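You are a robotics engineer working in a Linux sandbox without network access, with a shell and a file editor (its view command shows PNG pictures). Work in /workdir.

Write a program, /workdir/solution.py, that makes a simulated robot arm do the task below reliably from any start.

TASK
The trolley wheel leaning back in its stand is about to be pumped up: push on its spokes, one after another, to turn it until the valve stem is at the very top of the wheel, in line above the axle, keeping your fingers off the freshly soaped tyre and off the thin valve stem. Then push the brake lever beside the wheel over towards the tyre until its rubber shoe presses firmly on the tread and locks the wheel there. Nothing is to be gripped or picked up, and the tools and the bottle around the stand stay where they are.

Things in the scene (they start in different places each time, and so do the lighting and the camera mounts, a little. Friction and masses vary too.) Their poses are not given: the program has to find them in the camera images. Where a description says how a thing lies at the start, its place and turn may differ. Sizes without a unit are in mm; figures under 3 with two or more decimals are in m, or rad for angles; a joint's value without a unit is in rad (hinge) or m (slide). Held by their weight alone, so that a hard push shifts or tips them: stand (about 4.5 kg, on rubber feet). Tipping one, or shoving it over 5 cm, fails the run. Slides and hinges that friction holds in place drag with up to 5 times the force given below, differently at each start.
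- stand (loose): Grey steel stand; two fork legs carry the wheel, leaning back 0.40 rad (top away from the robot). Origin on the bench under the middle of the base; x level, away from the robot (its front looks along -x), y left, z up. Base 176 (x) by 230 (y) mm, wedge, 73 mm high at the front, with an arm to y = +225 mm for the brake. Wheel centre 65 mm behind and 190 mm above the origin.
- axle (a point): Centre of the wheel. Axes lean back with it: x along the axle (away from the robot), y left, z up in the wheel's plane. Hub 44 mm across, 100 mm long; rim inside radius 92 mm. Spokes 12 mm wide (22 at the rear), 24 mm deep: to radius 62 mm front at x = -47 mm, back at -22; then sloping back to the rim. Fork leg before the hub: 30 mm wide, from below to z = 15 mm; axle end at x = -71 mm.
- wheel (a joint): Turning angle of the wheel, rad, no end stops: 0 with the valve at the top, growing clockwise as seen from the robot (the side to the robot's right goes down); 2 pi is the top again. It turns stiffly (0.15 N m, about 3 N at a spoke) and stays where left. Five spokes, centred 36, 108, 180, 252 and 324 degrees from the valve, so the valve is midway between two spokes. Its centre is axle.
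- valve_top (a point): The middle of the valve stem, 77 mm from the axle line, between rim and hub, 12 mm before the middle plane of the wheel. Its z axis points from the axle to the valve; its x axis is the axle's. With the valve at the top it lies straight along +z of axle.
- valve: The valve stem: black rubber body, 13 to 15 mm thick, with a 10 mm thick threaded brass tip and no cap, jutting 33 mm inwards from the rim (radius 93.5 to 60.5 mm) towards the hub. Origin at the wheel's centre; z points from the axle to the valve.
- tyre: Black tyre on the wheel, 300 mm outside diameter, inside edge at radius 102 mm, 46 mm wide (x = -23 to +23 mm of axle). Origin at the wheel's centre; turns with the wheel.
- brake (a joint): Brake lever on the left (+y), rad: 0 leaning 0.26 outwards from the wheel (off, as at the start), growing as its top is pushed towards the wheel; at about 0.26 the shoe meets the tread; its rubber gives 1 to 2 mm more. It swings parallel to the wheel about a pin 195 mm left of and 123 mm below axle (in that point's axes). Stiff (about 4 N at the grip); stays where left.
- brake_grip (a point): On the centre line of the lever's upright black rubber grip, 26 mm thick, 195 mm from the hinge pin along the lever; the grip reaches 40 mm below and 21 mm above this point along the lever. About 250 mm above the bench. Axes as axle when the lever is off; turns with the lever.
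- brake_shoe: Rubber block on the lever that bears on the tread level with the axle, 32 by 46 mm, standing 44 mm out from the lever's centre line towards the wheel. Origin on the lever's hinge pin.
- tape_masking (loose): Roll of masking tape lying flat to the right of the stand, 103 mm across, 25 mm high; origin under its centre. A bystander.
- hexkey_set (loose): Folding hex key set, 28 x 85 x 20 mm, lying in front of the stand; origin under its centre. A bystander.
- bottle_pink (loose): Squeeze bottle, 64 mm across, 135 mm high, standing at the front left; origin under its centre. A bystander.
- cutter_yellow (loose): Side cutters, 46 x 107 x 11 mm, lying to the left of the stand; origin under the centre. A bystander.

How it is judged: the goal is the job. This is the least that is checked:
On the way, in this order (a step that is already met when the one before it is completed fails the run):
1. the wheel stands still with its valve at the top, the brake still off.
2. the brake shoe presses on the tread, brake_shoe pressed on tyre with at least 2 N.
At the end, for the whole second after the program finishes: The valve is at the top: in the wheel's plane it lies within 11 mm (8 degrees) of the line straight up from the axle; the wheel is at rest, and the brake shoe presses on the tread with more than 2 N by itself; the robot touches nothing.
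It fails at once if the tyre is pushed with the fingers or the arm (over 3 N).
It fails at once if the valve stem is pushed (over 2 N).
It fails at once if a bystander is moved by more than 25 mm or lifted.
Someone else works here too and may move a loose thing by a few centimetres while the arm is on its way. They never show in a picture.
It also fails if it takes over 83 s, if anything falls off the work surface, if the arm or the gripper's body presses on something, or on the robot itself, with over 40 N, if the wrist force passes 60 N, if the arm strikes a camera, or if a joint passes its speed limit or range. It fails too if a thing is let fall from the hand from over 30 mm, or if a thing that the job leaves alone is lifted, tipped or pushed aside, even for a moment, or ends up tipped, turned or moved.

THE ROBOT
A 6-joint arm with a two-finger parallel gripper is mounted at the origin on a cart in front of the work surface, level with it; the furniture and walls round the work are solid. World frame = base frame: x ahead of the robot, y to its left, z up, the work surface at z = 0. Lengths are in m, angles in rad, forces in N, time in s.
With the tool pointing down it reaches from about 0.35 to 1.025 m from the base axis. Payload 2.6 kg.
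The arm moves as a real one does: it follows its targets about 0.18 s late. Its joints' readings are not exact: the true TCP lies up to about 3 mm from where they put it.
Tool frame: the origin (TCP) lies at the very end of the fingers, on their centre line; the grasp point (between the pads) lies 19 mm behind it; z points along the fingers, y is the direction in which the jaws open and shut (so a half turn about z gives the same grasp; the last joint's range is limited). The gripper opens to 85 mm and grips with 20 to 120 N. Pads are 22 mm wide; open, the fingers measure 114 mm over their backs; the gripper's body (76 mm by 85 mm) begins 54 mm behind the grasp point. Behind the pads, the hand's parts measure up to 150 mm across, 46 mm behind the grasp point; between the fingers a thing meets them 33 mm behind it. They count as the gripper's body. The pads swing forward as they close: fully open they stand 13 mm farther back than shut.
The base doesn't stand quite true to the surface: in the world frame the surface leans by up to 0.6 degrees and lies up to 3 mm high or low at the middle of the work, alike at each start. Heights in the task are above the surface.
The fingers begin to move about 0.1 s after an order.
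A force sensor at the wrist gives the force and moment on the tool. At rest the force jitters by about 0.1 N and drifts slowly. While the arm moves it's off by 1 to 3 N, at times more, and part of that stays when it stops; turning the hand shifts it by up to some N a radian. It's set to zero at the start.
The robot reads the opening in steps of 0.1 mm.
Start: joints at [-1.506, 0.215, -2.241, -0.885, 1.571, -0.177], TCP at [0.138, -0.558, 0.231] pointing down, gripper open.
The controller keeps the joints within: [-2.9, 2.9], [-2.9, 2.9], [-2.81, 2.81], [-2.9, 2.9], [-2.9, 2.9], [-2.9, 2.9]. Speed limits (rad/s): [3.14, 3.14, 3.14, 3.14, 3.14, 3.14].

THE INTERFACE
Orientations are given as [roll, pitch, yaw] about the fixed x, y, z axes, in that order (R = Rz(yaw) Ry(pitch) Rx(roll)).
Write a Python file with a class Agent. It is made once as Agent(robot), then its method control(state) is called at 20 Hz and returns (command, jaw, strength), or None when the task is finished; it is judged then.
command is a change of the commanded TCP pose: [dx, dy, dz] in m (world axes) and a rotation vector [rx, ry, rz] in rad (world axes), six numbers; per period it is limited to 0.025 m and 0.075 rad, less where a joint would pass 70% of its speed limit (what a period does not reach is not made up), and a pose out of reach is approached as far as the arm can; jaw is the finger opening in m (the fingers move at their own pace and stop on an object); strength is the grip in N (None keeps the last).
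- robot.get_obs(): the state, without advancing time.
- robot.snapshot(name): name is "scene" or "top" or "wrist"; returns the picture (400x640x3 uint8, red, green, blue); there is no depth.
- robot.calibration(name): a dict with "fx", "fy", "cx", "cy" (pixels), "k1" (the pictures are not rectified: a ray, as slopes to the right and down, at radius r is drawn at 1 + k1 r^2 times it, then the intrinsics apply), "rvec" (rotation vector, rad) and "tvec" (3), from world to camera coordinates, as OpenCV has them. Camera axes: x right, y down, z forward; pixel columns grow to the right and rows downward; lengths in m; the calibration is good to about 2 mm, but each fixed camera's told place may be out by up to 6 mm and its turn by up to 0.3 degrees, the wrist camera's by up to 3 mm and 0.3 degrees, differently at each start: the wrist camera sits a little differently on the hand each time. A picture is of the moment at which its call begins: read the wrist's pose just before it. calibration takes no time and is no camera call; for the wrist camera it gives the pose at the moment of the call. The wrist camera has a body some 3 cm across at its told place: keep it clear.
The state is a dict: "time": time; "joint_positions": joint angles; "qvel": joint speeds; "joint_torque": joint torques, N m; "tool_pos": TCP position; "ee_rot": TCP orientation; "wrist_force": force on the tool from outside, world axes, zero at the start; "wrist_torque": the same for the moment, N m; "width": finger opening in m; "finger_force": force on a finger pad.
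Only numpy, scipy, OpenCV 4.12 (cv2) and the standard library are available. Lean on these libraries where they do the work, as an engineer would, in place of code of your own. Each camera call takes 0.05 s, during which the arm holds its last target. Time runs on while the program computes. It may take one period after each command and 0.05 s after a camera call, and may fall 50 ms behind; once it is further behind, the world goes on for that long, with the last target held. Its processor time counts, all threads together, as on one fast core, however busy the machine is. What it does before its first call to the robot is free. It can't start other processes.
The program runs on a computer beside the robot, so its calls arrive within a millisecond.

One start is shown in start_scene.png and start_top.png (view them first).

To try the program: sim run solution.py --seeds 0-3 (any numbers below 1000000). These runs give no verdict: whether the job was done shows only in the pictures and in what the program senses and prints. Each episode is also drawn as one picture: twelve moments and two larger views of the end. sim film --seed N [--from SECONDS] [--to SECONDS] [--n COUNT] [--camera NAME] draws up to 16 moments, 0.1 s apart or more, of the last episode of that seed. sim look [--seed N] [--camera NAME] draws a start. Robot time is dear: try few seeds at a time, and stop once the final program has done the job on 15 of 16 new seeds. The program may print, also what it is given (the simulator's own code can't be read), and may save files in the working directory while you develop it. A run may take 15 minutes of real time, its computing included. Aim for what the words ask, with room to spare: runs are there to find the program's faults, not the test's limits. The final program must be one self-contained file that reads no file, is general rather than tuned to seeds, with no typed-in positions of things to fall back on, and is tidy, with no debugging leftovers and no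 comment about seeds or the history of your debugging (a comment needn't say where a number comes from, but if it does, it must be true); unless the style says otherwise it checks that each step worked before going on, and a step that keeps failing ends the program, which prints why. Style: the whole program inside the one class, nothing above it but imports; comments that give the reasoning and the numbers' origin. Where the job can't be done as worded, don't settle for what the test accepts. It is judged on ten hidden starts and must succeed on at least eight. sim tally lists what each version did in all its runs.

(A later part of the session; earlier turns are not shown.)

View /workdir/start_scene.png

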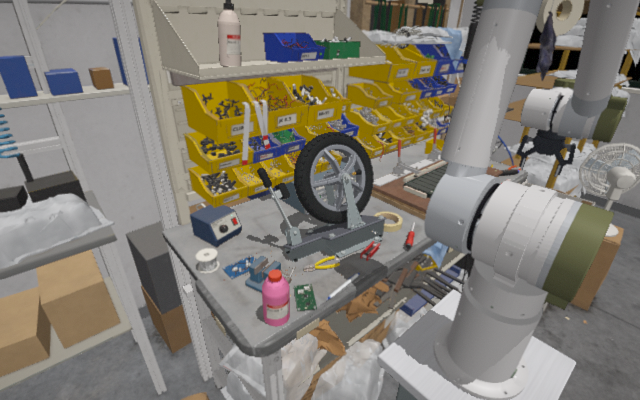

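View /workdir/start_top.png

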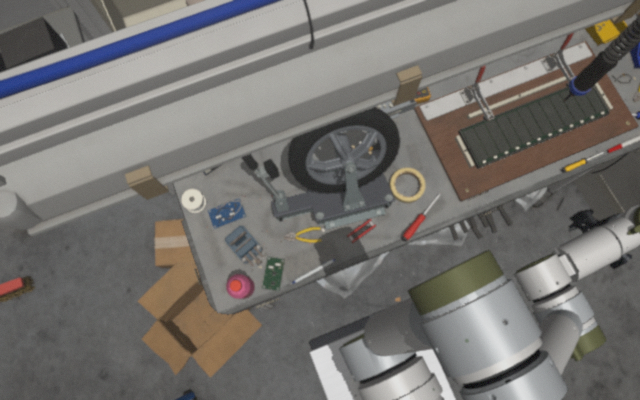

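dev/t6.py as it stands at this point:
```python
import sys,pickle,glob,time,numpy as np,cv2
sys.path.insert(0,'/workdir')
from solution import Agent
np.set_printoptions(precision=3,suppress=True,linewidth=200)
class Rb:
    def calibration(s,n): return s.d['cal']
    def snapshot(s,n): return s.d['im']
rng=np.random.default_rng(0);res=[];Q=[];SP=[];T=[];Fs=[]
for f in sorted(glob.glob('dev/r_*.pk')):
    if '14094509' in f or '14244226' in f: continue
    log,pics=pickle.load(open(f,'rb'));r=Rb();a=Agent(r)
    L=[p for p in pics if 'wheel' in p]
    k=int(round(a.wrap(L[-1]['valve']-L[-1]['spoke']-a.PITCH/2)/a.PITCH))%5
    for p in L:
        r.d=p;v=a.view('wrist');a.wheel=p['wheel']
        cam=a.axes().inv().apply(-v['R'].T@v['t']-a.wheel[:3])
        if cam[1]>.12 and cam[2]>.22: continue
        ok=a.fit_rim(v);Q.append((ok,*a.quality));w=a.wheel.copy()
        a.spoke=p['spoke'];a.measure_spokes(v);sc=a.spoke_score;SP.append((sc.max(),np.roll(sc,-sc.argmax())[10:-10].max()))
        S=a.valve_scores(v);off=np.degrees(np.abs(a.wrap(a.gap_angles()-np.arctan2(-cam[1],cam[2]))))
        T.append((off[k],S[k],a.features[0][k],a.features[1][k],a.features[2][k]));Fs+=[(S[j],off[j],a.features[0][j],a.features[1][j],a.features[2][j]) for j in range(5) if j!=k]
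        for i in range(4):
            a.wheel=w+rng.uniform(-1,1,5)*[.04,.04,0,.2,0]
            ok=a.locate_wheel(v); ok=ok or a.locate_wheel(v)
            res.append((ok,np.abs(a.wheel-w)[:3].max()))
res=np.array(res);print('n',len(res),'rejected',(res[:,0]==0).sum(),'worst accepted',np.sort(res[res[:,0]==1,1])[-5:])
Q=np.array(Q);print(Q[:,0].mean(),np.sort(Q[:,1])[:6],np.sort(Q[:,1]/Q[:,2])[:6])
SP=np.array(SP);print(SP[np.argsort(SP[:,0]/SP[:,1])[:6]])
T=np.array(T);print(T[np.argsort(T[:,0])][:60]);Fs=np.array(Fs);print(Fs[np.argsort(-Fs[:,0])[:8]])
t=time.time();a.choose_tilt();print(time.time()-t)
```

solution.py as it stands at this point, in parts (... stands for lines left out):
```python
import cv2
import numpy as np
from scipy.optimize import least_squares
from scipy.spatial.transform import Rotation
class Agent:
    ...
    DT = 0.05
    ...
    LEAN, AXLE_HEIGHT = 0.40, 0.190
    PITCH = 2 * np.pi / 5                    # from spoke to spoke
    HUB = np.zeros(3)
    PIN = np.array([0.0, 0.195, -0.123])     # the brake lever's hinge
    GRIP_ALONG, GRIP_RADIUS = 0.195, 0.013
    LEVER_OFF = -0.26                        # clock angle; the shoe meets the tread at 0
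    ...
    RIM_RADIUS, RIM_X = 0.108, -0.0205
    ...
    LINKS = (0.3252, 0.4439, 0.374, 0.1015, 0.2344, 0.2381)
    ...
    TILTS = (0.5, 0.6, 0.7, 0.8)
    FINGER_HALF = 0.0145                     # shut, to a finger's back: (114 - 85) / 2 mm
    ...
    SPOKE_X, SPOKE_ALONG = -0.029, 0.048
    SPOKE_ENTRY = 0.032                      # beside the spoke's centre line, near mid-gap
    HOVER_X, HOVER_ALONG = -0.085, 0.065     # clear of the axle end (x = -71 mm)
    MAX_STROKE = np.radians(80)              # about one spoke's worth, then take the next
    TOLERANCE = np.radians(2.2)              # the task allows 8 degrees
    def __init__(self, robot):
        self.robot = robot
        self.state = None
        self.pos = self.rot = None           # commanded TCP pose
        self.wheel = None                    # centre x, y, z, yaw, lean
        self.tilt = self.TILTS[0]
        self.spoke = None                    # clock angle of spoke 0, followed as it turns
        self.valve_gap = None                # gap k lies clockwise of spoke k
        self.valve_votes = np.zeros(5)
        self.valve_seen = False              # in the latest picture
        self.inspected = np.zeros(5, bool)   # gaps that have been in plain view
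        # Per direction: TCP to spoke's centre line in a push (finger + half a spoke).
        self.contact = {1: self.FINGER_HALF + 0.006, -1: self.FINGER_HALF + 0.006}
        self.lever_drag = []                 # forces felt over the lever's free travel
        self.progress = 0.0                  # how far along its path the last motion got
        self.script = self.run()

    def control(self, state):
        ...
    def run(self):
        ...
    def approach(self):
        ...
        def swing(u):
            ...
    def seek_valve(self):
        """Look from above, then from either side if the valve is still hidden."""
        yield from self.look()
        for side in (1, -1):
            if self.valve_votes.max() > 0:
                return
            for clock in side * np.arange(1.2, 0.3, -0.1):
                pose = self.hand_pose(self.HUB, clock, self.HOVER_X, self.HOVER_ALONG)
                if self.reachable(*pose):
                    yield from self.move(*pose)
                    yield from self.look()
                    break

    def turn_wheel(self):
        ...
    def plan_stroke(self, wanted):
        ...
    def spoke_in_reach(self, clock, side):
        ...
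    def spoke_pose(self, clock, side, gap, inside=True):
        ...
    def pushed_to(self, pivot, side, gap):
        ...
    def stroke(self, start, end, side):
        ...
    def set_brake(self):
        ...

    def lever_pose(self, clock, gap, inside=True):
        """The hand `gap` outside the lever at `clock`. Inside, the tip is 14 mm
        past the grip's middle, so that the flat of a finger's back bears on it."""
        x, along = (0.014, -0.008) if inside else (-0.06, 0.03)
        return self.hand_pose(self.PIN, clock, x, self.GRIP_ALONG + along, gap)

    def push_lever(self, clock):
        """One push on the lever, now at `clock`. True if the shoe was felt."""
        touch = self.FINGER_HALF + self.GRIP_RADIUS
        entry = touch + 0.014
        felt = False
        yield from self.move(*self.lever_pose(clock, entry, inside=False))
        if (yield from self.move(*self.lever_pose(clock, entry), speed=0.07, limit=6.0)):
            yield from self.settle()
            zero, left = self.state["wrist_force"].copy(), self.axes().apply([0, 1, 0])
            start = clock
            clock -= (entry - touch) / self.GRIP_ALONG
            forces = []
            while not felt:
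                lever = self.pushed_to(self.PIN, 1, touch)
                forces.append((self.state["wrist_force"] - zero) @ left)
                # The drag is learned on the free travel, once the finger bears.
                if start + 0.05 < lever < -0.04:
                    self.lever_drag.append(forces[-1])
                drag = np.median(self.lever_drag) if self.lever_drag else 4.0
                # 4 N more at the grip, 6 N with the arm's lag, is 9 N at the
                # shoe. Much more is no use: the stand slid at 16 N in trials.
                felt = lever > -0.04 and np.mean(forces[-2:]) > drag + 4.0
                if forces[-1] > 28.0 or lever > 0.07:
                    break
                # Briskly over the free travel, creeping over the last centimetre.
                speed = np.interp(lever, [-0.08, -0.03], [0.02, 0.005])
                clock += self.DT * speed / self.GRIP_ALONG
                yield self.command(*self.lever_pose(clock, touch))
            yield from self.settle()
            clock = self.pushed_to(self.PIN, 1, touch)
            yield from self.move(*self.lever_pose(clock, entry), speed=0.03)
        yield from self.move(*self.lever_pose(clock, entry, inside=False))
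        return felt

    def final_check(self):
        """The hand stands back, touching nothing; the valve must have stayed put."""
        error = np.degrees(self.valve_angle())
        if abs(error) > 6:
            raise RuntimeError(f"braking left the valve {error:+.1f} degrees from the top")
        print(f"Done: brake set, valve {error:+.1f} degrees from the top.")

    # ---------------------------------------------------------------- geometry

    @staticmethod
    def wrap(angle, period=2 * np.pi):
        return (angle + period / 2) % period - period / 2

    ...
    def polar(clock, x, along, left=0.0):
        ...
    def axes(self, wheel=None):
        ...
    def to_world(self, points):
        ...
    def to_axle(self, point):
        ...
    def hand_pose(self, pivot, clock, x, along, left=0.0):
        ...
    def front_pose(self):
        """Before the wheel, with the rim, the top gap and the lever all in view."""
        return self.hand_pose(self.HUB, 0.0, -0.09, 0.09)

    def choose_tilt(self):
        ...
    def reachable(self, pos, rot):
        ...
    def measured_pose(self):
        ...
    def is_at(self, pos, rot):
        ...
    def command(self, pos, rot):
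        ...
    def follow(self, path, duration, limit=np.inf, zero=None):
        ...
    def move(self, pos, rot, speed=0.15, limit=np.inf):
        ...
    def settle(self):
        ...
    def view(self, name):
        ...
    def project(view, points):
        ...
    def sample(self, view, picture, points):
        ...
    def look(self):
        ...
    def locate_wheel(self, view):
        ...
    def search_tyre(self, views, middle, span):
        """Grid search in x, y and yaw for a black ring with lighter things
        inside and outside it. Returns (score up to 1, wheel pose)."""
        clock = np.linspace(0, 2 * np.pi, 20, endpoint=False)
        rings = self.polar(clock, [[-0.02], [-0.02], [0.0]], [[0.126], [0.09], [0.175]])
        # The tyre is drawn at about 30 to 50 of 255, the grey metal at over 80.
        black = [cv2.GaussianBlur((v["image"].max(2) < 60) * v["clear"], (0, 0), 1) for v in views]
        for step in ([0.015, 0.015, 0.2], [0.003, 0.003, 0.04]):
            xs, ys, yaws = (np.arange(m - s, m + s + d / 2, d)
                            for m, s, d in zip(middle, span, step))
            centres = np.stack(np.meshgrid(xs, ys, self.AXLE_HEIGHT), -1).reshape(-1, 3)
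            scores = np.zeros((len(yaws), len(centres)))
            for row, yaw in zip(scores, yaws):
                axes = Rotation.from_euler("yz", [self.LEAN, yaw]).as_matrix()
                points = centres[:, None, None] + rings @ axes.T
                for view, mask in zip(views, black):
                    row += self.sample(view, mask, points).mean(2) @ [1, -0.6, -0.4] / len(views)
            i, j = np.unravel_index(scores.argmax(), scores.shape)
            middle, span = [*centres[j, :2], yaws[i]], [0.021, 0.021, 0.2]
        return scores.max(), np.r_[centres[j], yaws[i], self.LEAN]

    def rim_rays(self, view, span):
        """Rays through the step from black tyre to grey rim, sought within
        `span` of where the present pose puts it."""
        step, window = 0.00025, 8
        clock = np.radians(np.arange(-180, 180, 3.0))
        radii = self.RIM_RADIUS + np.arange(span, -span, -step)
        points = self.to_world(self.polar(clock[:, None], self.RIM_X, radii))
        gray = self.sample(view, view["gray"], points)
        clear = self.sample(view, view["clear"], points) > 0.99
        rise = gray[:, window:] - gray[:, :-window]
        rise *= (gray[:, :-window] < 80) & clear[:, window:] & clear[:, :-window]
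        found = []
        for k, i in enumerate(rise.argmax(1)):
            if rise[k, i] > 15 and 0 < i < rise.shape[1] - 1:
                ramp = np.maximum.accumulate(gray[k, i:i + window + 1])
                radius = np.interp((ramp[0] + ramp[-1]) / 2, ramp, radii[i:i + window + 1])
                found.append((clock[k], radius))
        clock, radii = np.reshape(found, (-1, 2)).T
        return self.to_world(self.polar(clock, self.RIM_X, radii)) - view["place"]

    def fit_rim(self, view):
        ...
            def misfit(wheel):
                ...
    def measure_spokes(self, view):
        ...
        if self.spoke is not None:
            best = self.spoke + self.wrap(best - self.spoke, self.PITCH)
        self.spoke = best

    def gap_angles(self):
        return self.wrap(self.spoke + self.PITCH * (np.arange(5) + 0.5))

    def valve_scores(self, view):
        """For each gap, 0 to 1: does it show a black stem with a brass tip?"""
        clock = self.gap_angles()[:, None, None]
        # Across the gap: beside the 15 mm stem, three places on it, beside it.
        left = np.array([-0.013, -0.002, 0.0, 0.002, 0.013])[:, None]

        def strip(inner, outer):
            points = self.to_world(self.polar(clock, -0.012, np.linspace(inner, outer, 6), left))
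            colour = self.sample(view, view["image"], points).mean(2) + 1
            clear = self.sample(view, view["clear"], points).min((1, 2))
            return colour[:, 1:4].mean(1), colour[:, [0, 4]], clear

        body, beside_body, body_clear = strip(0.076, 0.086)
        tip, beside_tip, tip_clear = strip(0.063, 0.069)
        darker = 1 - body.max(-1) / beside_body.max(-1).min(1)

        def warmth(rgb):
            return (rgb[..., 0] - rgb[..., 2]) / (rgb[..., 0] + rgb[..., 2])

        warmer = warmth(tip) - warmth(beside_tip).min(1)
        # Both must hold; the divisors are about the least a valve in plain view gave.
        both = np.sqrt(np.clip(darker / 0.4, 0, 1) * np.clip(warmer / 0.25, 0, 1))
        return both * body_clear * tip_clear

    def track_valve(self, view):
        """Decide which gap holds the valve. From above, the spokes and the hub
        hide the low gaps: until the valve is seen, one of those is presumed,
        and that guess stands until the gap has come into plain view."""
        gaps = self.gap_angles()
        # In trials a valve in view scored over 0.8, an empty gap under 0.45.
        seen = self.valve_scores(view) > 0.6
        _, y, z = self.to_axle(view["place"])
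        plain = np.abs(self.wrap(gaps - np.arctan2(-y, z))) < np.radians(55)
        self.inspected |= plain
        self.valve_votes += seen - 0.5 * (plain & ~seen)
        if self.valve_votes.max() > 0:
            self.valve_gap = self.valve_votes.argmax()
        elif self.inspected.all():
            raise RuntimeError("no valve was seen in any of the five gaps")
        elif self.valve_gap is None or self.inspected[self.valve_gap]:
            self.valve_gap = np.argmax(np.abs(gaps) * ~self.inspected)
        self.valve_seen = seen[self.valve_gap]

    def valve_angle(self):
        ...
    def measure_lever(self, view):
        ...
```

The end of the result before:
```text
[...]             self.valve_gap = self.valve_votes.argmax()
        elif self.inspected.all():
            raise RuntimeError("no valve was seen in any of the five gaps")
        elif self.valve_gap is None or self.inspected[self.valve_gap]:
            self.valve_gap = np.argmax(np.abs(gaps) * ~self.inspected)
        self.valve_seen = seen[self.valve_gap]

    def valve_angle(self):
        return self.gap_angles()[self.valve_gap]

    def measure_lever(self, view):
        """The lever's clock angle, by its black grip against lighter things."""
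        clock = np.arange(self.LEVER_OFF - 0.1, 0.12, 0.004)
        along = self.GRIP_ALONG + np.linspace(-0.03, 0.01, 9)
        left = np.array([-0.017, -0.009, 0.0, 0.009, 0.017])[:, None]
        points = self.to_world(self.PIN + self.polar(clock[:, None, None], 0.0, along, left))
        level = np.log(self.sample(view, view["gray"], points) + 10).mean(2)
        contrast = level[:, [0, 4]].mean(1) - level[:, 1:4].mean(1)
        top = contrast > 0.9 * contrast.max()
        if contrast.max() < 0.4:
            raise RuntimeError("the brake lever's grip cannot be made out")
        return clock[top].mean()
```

```bash
cd /workdir; cat > dev/t9.py <<'E'
import sys,pickle,glob,time,numpy as np,cv2
sys.path.insert(0,'/workdir')
from solution import Agent
class Rb:
    def calibration(s,n): return s.d['cal']
    def snapshot(s,n): return s.d['im']
r=Rb();a=Agent(r);ims=[]
for id,k in [(11884116,3),(11884116,-1),(14315678,3),(14715804,-2),(3197130,-4),(13712070,-4)]:
    log,pics=pickle.load(open('dev/r_%d.pk'%id,'rb'));p=pics[k]
    q=[x for x in pics[:k%len(pics)+1] if 'wheel' in x][-1];a.wheel=q['wheel'];a.spoke=q['spoke'];r.d=p;v=a.view('wrist');a.fit_rim(v);a.measure_spokes(v)
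    print(a.valve_scores(v).round(2),np.degrees(a.gap_angles()).round())
    im=cv2.resize(p['im'],None,fx=2,fy=2,interpolation=cv2.INTER_CUBIC)
    P=[a.polar(a.gap_angles()[:,None],-.012,[.063,.069,.076,.086]),a.PIN+a.polar(-.26,0,np.linspace(.155,.216,6)[:,None],[-.013,.013])]
    for M in P:
        for u in a.project(v,a.to_world(M.reshape(-1,3))): cv2.circle(im,tuple(((u+.5)*2).astype(int).tolist()),2,(255,0,0),-1)
    ims.append(im[100:680,:1000])
cv2.imwrite('dev/a.png',np.vstack([np.hstack(ims[i:i+2]) for i in(0,2,4)])[...,::-1])
E
python3 dev/t9.py
```

View /workdir/dev/a.png

```text
[0.   0.3  0.01 0.   0.  ] [  40.  113. -175. -104.  -31.]
[0. 0. 0. 0. 0.] [ 156. -132.  -60.   12.   84.]
[0.   0.13 0.   0.   0.74] [  88.  160. -128.  -56.   16.]
[0.   0.99 0.   0.   0.  ] [ -72.    0.   72.  144. -144.]
[0. 1. 0. 0. 0.] [ -72.   -1.   71.  143. -145.]
[1. 0. 0. 0. 0.] [  -1.   71.  143. -145.  -73.]
```

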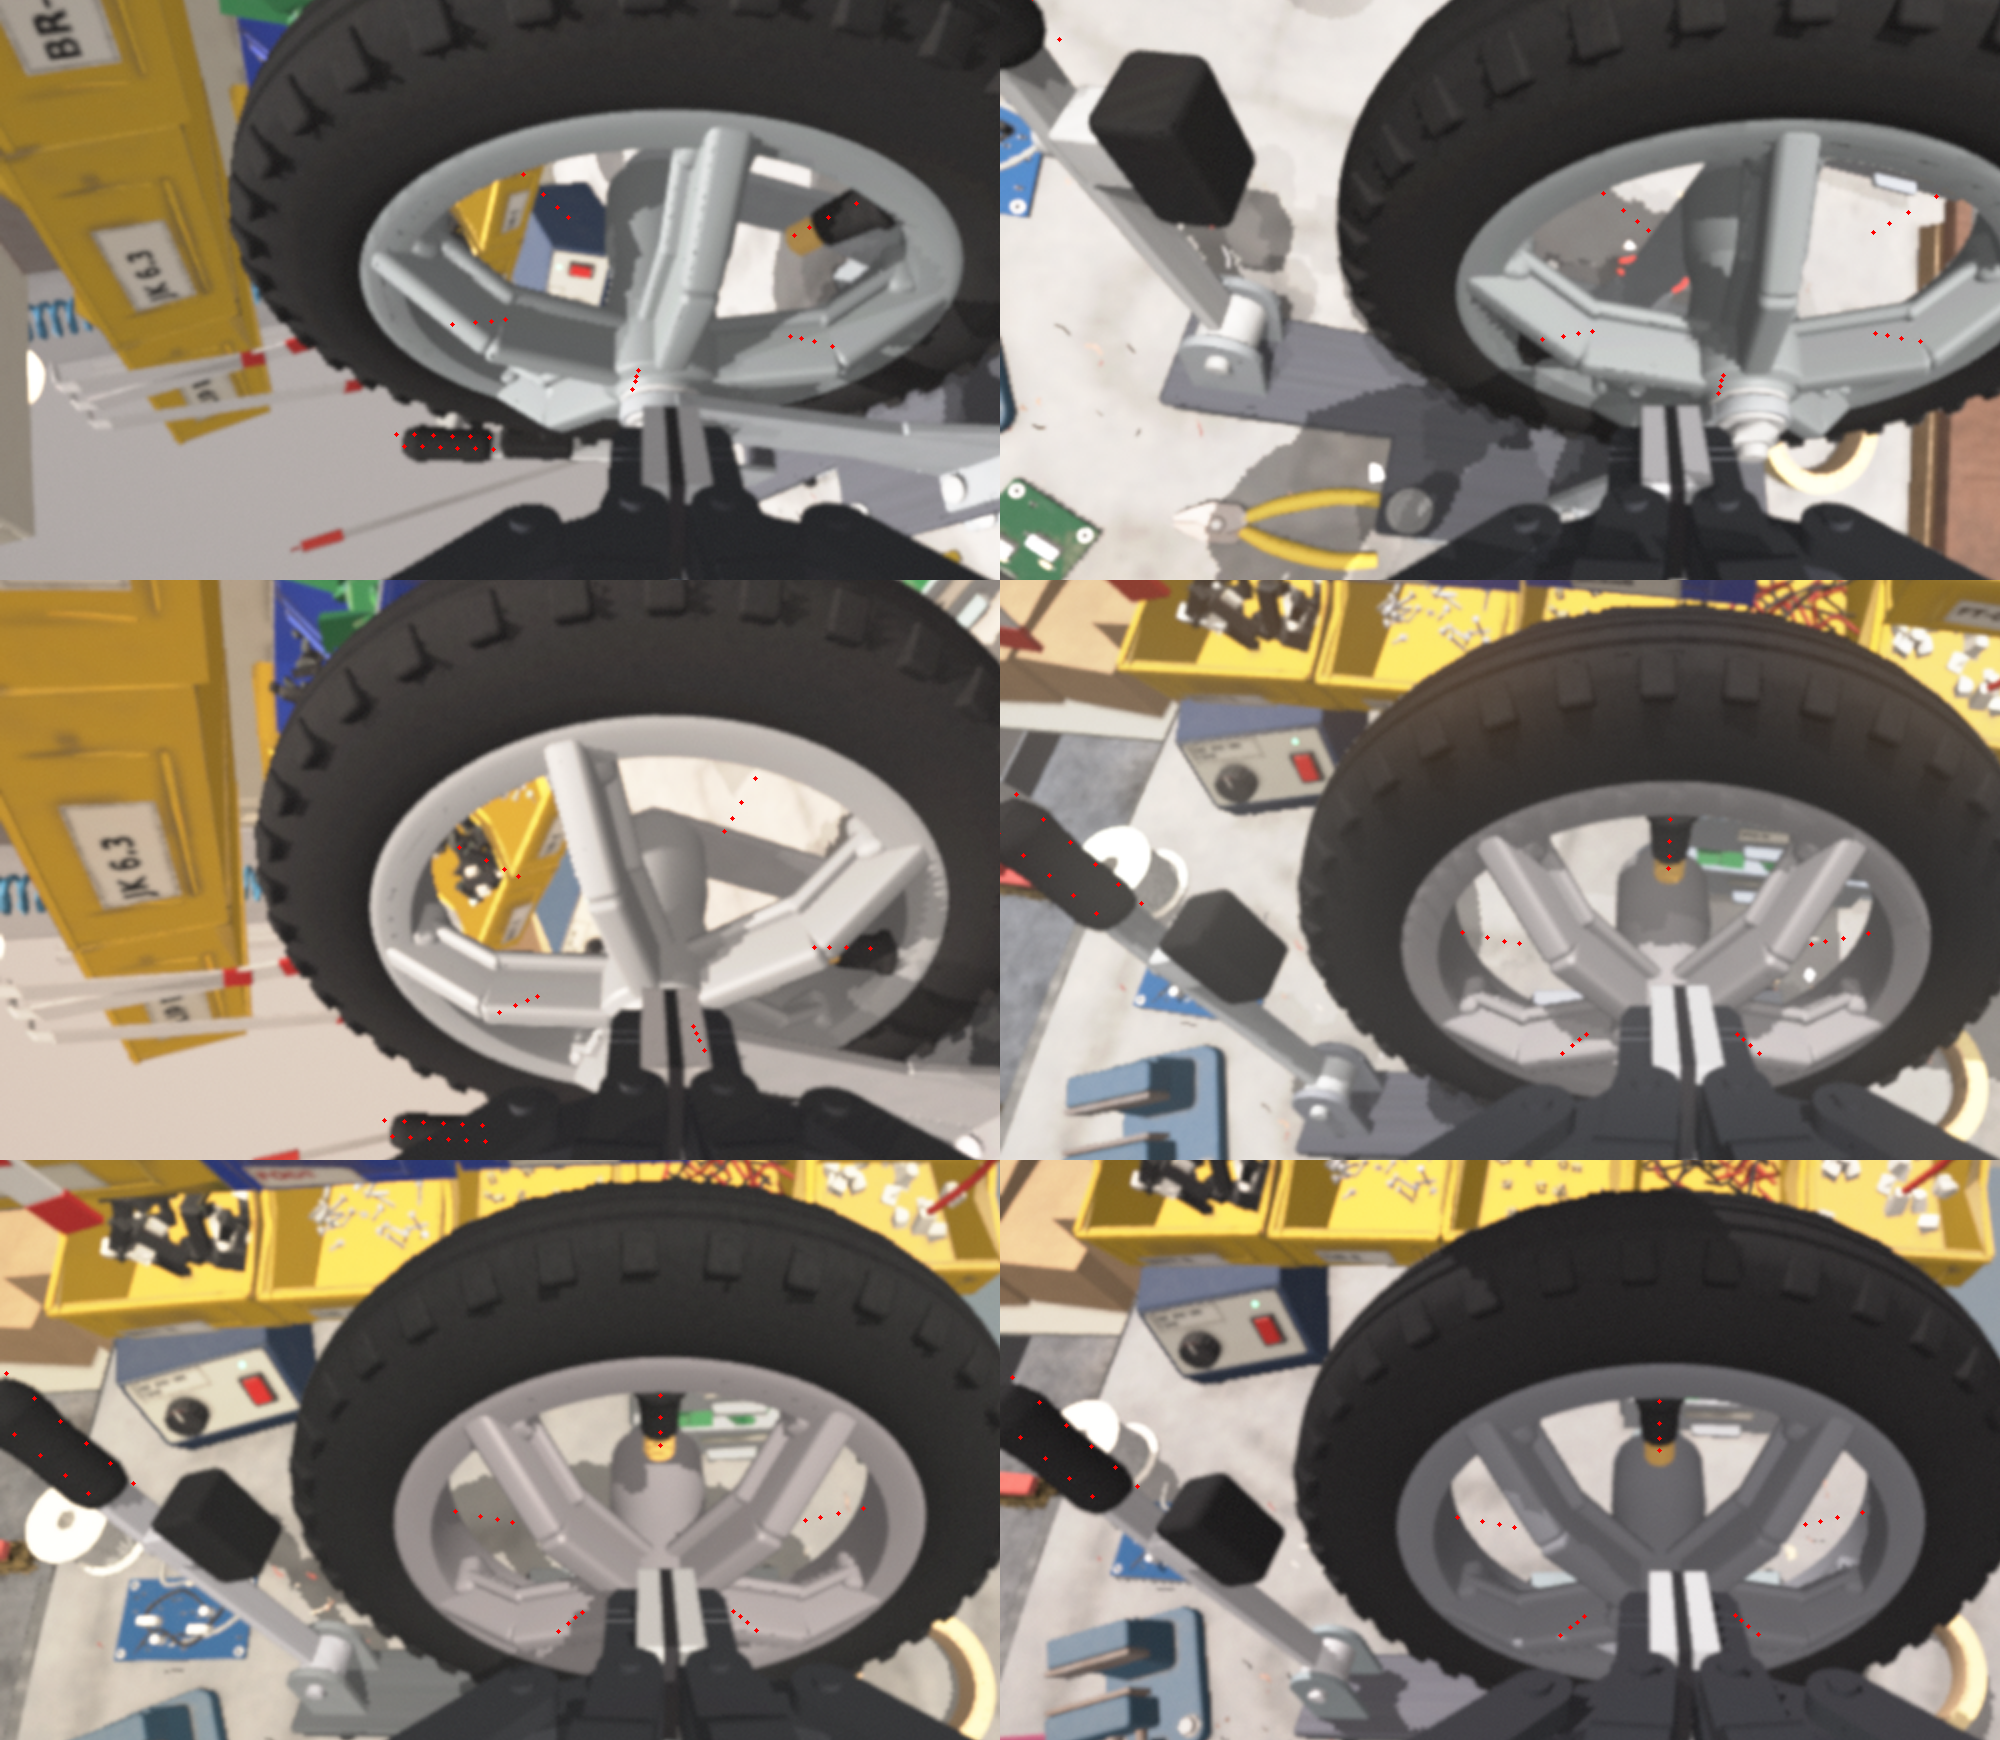

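```bash
cd /workdir; python3 - <<'E'
s=open('solution.py').read()
def sub(a,b):
    global s
    assert a in s,a
    s=s.replace(a,b)
i=s.index('    def valve_scores(')
s=s[:i]+'''    def across_rod(self, view, pivot, clock, x, along, offsets):
        """World points on and beside rods lying at `clock` from `pivot`, offset
        square to the line of sight, so that a round rod shows its true width.
        Shape: (rod, offset, along, 3)."""
        clock = clock[:, None, None]
        line = self.to_world(pivot + self.polar(clock, x, along))
        aside = np.cross(self.axes().apply(self.polar(clock.ravel(), 0.0, 1.0))[:, None, None],
                         line - view["place"])
        aside /= np.linalg.norm(aside, axis=-1, keepdims=True)
        return line + np.reshape(offsets, (-1, 1, 1)) * aside

    def valve_scores(self, view):
        """For each gap, 0 to 1: does it show a black stem with a brass tip?"""
        def strip(inner, outer):
            # Beside the 10 to 15 mm stem, three places on it, beside it.
            points = self.across_rod(view, self.HUB, self.gap_angles(), -0.012,
                                     np.linspace(inner, outer, 6), [-0.01, -0.002, 0, 0.002, 0.01])
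            colour = self.sample(view, view["image"], points).mean(2) + 1
            clear = self.sample(view, view["clear"], points).min((1, 2))
            return colour[:, 1:4].mean(1), colour[:, [0, 4]], clear

        def warmth(rgb):
            return (rgb[..., 0] - rgb[..., 2]) / (rgb[..., 0] + rgb[..., 2])

        body, _, body_clear = strip(0.076, 0.083)
        tip, beside_tip, tip_clear = strip(0.062, 0.067)
        # The tyre and the rim show what black and grey look like in this light.
        rings = self.polar(self.camera_clock(view) + np.linspace(-1.5, 1.5, 30),
                           self.RIM_X, [[0.118], [0.104]])
        black, grey = np.median(self.sample(view, view["gray"], self.to_world(rings)), axis=1)
        darker = (grey - body.max(-1)) / (grey - black)
        # Warmer than what is beside it, which a yellow bin behind the wheel is not.
        warmer = warmth(tip) - warmth(beside_tip).mean(1)
        self.features = (darker, warmer, warmth(tip), warmth(body))
        both = np.clip(darker / 0.7, 0, 1) * np.clip(warmer / 0.25, 0, 1)
        return both * body_clear * tip_clear

    def camera_clock(self, view):
        _, y, z = self.to_axle(view["place"])
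        return np.arctan2(-y, z)

    def track_valve(self, view):
        """Decide which gap holds the valve, on the evidence of all pictures.

        The spokes and the hub hide the gaps on the far side from the camera, so
        only a gap in plain view can be voted against. Until the valve has been
        seen, it is presumed to be in a gap that has stayed hidden."""
        gaps = self.gap_angles()
        if self.valve_votes is None:
            self.valve_votes = 0.01 * np.abs(gaps)      # a tie goes to the lowest gap
        votes = self.valve_scores(view) - 0.5
        plain = np.abs(self.wrap(gaps - self.camera_clock(view))) < np.radians(55)
        self.valve_votes += np.where(plain, votes, np.maximum(votes, 0))
        self.valve_seen = votes[self.valve_votes.argmax()] > 0

    def valve_angle(self):
        return self.gap_angles()[self.valve_votes.argmax()]

    def measure_lever(self, view):
        """The lever's clock angle, by its black grip against lighter things."""
        clock = np.arange(self.LEVER_OFF - 0.1, 0.12, 0.004)
        along = self.GRIP_ALONG + np.linspace(-0.033, 0.007, 9)
        # Just outside the 26 mm grip, three places on it, just outside.
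        points = self.across_rod(view, self.PIN, clock, 0.0, along, [-0.016, -0.01, 0, 0.01, 0.016])
        level = np.log(self.sample(view, view["gray"], points) + 10).mean(2)
        contrast = level[:, [0, 4]].mean(1) - level[:, 1:4].mean(1)
        self.features = contrast.max()
        if contrast.max() < 0.2:
            raise RuntimeError("the brake lever's grip cannot be made out")
        return clock[contrast > 0.9 * contrast.max()].mean()
'''
sub('''        self.valve_gap = None                # gap k lies clockwise of spoke k
        self.valve_votes = np.zeros(5)
''','''        self.valve_votes = None              # per gap; gap k lies clockwise of spoke k
''')
sub('''        self.inspected = np.zeros(5, bool)   # gaps that have been in plain view
''','')
sub('''            if self.valve_votes.max() > 0:
                return
            for clock''','''            if self.valve_seen:
                return
            for clock''')
sub("self.hand_pose(self.HUB, 0.0, -0.09, 0.09)","self.hand_pose(self.HUB, 0.0, -0.09, 0.09, 0.03)")
open('solution.py','w').write(s)
E
cat > dev/t6.py <<'E'
import sys,pickle,glob,time,numpy as np,cv2
sys.path.insert(0,'/workdir')
from solution import Agent
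np.set_printoptions(precision=2,suppress=True,linewidth=200)
class Rb:
    def calibration(s,n): return s.d['cal']
    def snapshot(s,n): return s.d['im']
T=[];Fs=[]
for f in sorted(glob.glob('dev/r_*.pk')):
    log,pics=pickle.load(open(f,'rb'));r=Rb();a=Agent(r)
    L=[p for p in pics if 'wheel' in p]
    k=1 if '11884116' in f else int(round(a.wrap(L[-1]['valve']-L[-1]['spoke']-a.PITCH/2)/a.PITCH))%5
    lv=[]
    for p in L:
        r.d=p;v=a.view('wrist');a.wheel=p['wheel'];a.spoke=p['spoke']
        cam=a.to_axle(v['place'])
        if cam[1]>.12 and cam[2]>.22: continue
        a.measure_spokes(v)
        S=a.valve_scores(v);off=np.degrees(np.abs(a.wrap(a.gap_angles()-a.camera_clock(v))));F=np.array(a.features).T
        T.append((off[k],S[k],*F[k]));Fs+=[(S[j],off[j],*F[j]) for j in range(5) if j!=k]
        if cam[2]>.222 and abs(cam[1])<.07:
            try: lv.append('%.3f(%.1f)'%(a.measure_lever(v),a.features))
            except RuntimeError: lv.append('x')
    print(f,*lv)
T=np.array(T);T=T[T[:,0]<90];print(len(T),(T[:,0]<55).sum());print(T[np.argsort(T[:,1])][:22]);Fs=np.array(Fs);print(len(Fs));print(Fs[np.argsort(-Fs[:,0])[:6]])
E
python3 dev/t6.py
```

```text
dev/r_11884116.pk -0.282(1.5)
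dev/r_12231899.pk -0.278(1.2) -0.004(1.3)
dev/r_13712070.pk -0.274(1.4) -0.284(1.0) -0.008(1.6)
dev/r_14094509.pk -0.276(1.2)
dev/r_14244226.pk -0.284(1.1)
dev/r_14315678.pk -0.280(1.2) -0.283(0.9) -0.004(1.5)
dev/r_14715804.pk -0.286(0.8) -0.282(0.6)
dev/r_234381.pk -0.282(1.4) -0.004(1.5)
dev/r_3197130.pk -0.280(1.2) -0.280(0.9) -0.002(1.1)
dev/r_4550548.pk -0.276(1.4) -0.006(1.3)
dev/r_5804023.pk -0.280(1.5) -0.006(1.6)
dev/r_6425774.pk -0.284(1.1) -0.006(1.5)
dev/r_7734631.pk -0.276(1.2) -0.004(1.5)
dev/r_8184101.pk -0.280(1.3) -0.008(1.5)
54 51
[[81.11  0.32  0.81  0.08  0.1   0.03]
 [28.89  0.85  0.59  0.32  0.34  0.03]
 [45.62  1.    0.97  0.37  0.38  0.03]
 [29.71  1.    0.81  0.36  0.37  0.02]
 [30.1   1.    1.02  0.39  0.38  0.01]
 [ 1.55  1.    1.    0.32  0.33  0.02]
 [27.66  1.    0.82  0.35  0.37  0.02]
 [29.52  1.    0.87  0.36  0.35  0.01]
 [28.68  1.    0.95  0.39  0.41  0.02]
 [ 0.76  1.    0.98  0.37  0.36  0.01]
 [ 1.11  1.    0.98  0.37  0.36  0.02]
 [42.1   1.    0.93  0.34  0.36  0.01]
 [24.44  1.    0.94  0.36  0.36  0.01]
 [28.47  1.    1.04  0.34  0.36  0.01]
 [40.61  1.    0.94  0.38  0.38  0.02]
 [28.55  1.    0.94  0.38  0.4   0.02]
 [25.37  1.    0.78  0.32  0.38  0.06]
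 [25.83  1.    1.03  0.35  0.36  0.  ]
 [25.5   1.    0.82  0.31  0.36  0.05]
 [28.71  1.    0.83  0.32  0.36  0.05]
 [ 2.53  1.    1.    0.33  0.38  0.04]
 [28.79  1.    1.    0.41  0.42  0.05]]
472
[[ 0.05 26.    0.1   0.09  0.05  0.  ]
 [ 0.03 50.57  0.81  0.01  0.51  0.08]
 [ 0.03 39.96  0.28  0.02  0.02  0.03]
 [ 0.02 73.2   0.44  0.01  0.05  0.02]
 [ 0.02 43.29  0.81  0.    0.06 -0.16]
 [ 0.01 30.22  0.08  0.02  0.02 -0.01]]
```

```bash
cd /workdir; python3 - <<'E'
s=open('solution.py').read()
def sub(a,b):
    global s
    assert a in s,a
    s=s.replace(a,b)
sub("        self.features = (darker, warmer, warmth(tip), warmth(body))\n","        # Both must hold; a valve in plain view gave about 0.9 and 0.35 in trials.\n")
sub("        self.features = contrast.max()\n","")
sub('''        # The tyre is drawn at about 30 to 50 of 255, the grey metal at over 80.
        black = [cv2.GaussianBlur((v["image"].max(2) < 60) * v["clear"], (0, 0), 1) for v in views]
''','''        # With the lighting the tyre shows at about 25 to 65 of 255, the metal at over 80.
        black = [cv2.GaussianBlur(np.clip((85 - v["image"].max(2)) / 35, 0, 1) * v["clear"],
                                  (0, 0), 1) for v in views]
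''')
sub("(gray[:, :-window] < 80)","(gray[:, :-window] < 90)")
i=s.index('    def push_lever'); j=s.index('    def final_check')
s=s[:i]+'''    def push_lever(self, clock):
        """One push on the lever, now at `clock`. True if the shoe was felt."""
        touch = self.FINGER_HALF + self.GRIP_RADIUS
        entry = touch + 0.012
        felt = False
        yield from self.move(*self.lever_pose(clock, entry, inside=False))
        if (yield from self.move(*self.lever_pose(clock, entry), speed=0.07, limit=6.0)):
            yield from self.settle()
            felt = yield from self.press_lever(clock, touch, entry)
            clock = self.pushed_to(self.PIN, 1, touch)
            yield from self.move(*self.lever_pose(clock, entry), speed=0.03)
        yield from self.move(*self.lever_pose(clock, entry, inside=False))
        return felt

    def press_lever(self, start, touch, entry):
        """Swing the hand about the lever's hinge until the force climbs above the drag."""
        zero, left = self.state["wrist_force"].copy(), self.axes().apply([0, 1, 0])

        def force():
            return (self.state["wrist_force"] - zero) @ left

        clock = start - (entry - touch) / self.GRIP_ALONG
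        while True:
            lever = self.pushed_to(self.PIN, 1, touch)
            # The drag is learned on the free travel, once the finger bears.
            if start + 0.06 < lever < -0.04:
                self.lever_drag.append(force())
            # 4 N more at the grip, 6 N with the arm's lag, is 9 N at the shoe.
            # Much more would do harm: the stand began to slide at 16 N in trials.
            firm = 4.0 + (np.median(self.lever_drag) if self.lever_drag else 4.0)
            if lever > -0.04 and force() > firm:
                # The sensor errs while the arm moves, so ask it again at rest.
                yield from self.settle()
                if force() > firm:
                    return True
            if force() > 28.0 or lever > 0.06:
                return False
            # Briskly over the free travel, creeping over the last centimetre.
            clock += self.DT * np.interp(lever, [-0.08, -0.03], [0.02, 0.005]) / self.GRIP_ALONG
            yield self.command(*self.lever_pose(clock, touch))

'''+s[j:]
open('solution.py','w').write(s)
E
cat > dev/t10.py <<'E'
import sys,pickle,glob,time,numpy as np,cv2
sys.path.insert(0,'/workdir')
from solution import Agent
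np.set_printoptions(precision=3,suppress=True,linewidth=200)
class Rb:
    def calibration(s,n): return s.d['cal']
    def snapshot(s,n): return s.d['im']
rng=np.random.default_rng(0)
for f in sorted(glob.glob('dev/r_*.pk')):
    log,pics=pickle.load(open(f,'rb'));r=Rb();a=Agent(r);V=[];res=[]
    for k in(0,1): r.d=pics[k];V.append(a.view(pics[k]['name']))
    s,w0=a.search_tyre(V,[.65,0,0],[.25,.4,.6])
    for p in [p for p in pics if 'wheel' in p]:
        r.d=p;v=a.view('wrist');w=a.wheel=p['wheel'];cam=a.to_axle(v['place'])
        if cam[1]>.12 and cam[2]>.22: continue
        for i in range(3):
            a.wheel=w+rng.uniform(-1,1,5)*[.045,.045,0,.2,0]
            ok=a.locate_wheel(v) or a.locate_wheel(v)
            res.append((ok,np.abs(a.wheel-w)[:3].max()))
    res=np.array(res);print(f,'%.2f'%s,(w0-pics[2]['wheel'])[[0,1,3]],len(res),'rej',(res[:,0]==0).sum(),'worst %.4f'%res[res[:,0]==1,1].max())
E
python3 dev/t10.py; bash dev/mk.sh; cp dev/run.py dev/steep.py; echo '    TILTS=(0.8,)' >> dev/steep.py; sim run dev/steep.py --seeds 7-7;  sim run dev/run.py --seeds 9-9
```

```text
dev/r_11884116.pk 0.75 [ 0.003 -0.    -0.09 ] 21 rej 0 worst 0.0001
dev/r_12231899.pk 0.77 [-0.005  0.002  0.024] 18 rej 0 worst 0.0002
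dev/r_13712070.pk 0.71 [-0.005  0.001 -0.014] 24 rej 0 worst 0.0001
dev/r_14094509.pk 0.83 [ 0.002 -0.    -0.07 ] 51 rej 0 worst 0.0001
dev/r_14244226.pk 0.81 [-0.007  0.01  -0.023] 30 rej 0 worst 0.0002
dev/r_14315678.pk 0.82 [-0.001  0.003 -0.002] 27 rej 0 worst 0.0001
dev/r_14715804.pk 0.83 [ 0.007 -0.005 -0.001] 24 rej 0 worst 0.0001
dev/r_234381.pk 0.75 [ 0.003  0.    -0.089] 21 rej 0 worst 0.0001
dev/r_3197130.pk 0.80 [-0.003  0.004 -0.085] 24 rej 0 worst 0.0001
dev/r_4550548.pk 0.82 [ 0.004  0.006 -0.063] 27 rej 0 worst 0.0001
dev/r_5804023.pk 0.78 [-0.002  0.002  0.008] 21 rej 0 worst 0.0001
dev/r_6425774.pk 0.81 [-0.007  0.01  -0.023] 24 rej 0 worst 0.0002
dev/r_7734631.pk 0.83 [ 0.004  0.003 -0.118] 21 rej 0 worst 0.0001
dev/r_8184101.pk 0.83 [-0.012  0.008 -0.064] 21 rej 0 worst 0.0001
seed 7: ran (36.53 s, 0.12 s of it while the program computed)
  peaks (forces smoothed over 0.04 s; joint_speed as a share of its limit): {'wrist_N': 11.17, 'joint_speed': 0.32}
  printed:
    3.6 [ 0.5563 -0.1268  0.1896 -0.0698  0.4104] valve -174.5 [-0.5  0.   0.   0.  -0.5] c 20.5 20.5
    5.7 [ 0.5572 -0.1273  0.1908 -0.0636  0.4018] valve 112.5 [-1.   0.5  0.   0.  -0.5] c 20.5 20.5
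    7.8 [ 0.5566 -0.1267  0.1893 -0.0676  0.4087] valve 113.0 [-1.5  0.5  0.   0.  -1. ] c 20.5 20.5
    13.0 [ 0.5563 -0.1273  0.1878 -0.0767  0.4116] valve 55.5 [-2.   0.5  0.   0.  -1.5] c 20.5 20.5
       stroke 5 -> -52 True Fmax 5.9
    15.2 [ 0.5568 -0.1267  0.1898 -0.0668  0.4071] valve 55.5 [-2.5  0.8  0.   0.  -1.5] c 20.5 20.0
    20.4 [ 0.5564 -0.127   0.1882 -0.0733  0.4109] valve -0.5 [-3.   1.3  0.   0.  -1.5] c 20.5 20.0
       stroke 20 -> -36 True Fmax 6.5
    21.9 [ 0.5571 -0.127   0.1895 -0.0721  0.4051] valve -0.5 [-3.   1.5  0.   0.  -1.5] c 20.5 20.5
       lever -0.286
       push True drag 5.2 Fmax 11.5
    35.1 [ 0.5569 -0.127   0.1894 -0.0707  0.4074] valve 0.0 [-3.   1.8  0.   0.  -1.5] c 20.5 20.5
       lever -0.008
    Done: brake set, valve +0.0 degrees from the top.
    id 412778 [-1.51 -0.21 -2.68 -2.41  0.99 -0.82] [ 0.25  0.79 -2.24 -0.63  2.55  0.11]
seed 7 drawn, picture: /workdir/pics/film_25_7.png
1 run
seed 9: ran (41.48 s, 0.12 s of it while the program computed)
  peaks (forces smoothed over 0.04 s; joint_speed as a share of its limit): {'wrist_N': 12.5, 'joint_speed': 0.28}
  printed:
    3.7 [ 0.6094 -0.1008  0.1887  0.1212  0.4043] valve 148.0 [ 0.   0.   0.   0.  -0.5] c 20.5 20.5
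    5.8 [ 0.6089 -0.1006  0.1879  0.1199  0.4035] valve 147.5 [-0.5  0.   0.   0.  -0.5] c 20.5 20.5
    8.7 [ 0.6096 -0.1003  0.1886  0.1223  0.4064] valve 148.5 [-0.5  0.   0.  -0.5 -1. ] c 20.5 20.5
    11.1 [ 0.609  -0.1007  0.1882  0.1207  0.4034] valve 147.5 [-1.   0.   0.  -0.5 -1.5] c 20.5 20.5
    16.9 [ 0.6095 -0.1004  0.1885  0.1219  0.4056] valve 78.0 [-1.5  0.   0.  -0.5 -2. ] c 20.5 20.5
       stroke 39 -> -34 True Fmax 13.2
    19.1 [ 0.609  -0.1006  0.1882  0.1215  0.4037] valve 77.5 [-2.   0.4  0.  -0.5 -2. ] c 20.5 19.1
    25.8 [ 0.6095 -0.1004  0.1885  0.1214  0.4062] valve 0.5 [-2.5  0.9  0.  -0.5 -2. ] c 20.5 19.1
       stroke 42 -> -36 True Fmax 13.2
    27.2 [ 0.6095 -0.1009  0.1887  0.1215  0.4034] valve 0.5 [-2.5  1.4  0.  -0.5 -2. ] c 20.5 19.0
       lever -0.286
       push True drag 4.2 Fmax 10.9
    40.1 [ 0.6095 -0.1009  0.1887  0.1219  0.4034] valve 0.5 [-2.5  1.9  0.  -0.5 -2. ] c 20.5 19.0
       lever -0.006
    Done: brake set, valve +0.5 degrees from the top.
    id 11870325 [-1.51 -0.08 -2.66 -2.77  1.36 -0.93] [ 0.24  0.89 -2.24 -0.83  2.61 -0.04]
seed 9 drawn, picture: /workdir/pics/film_26_9.png
1 run
```

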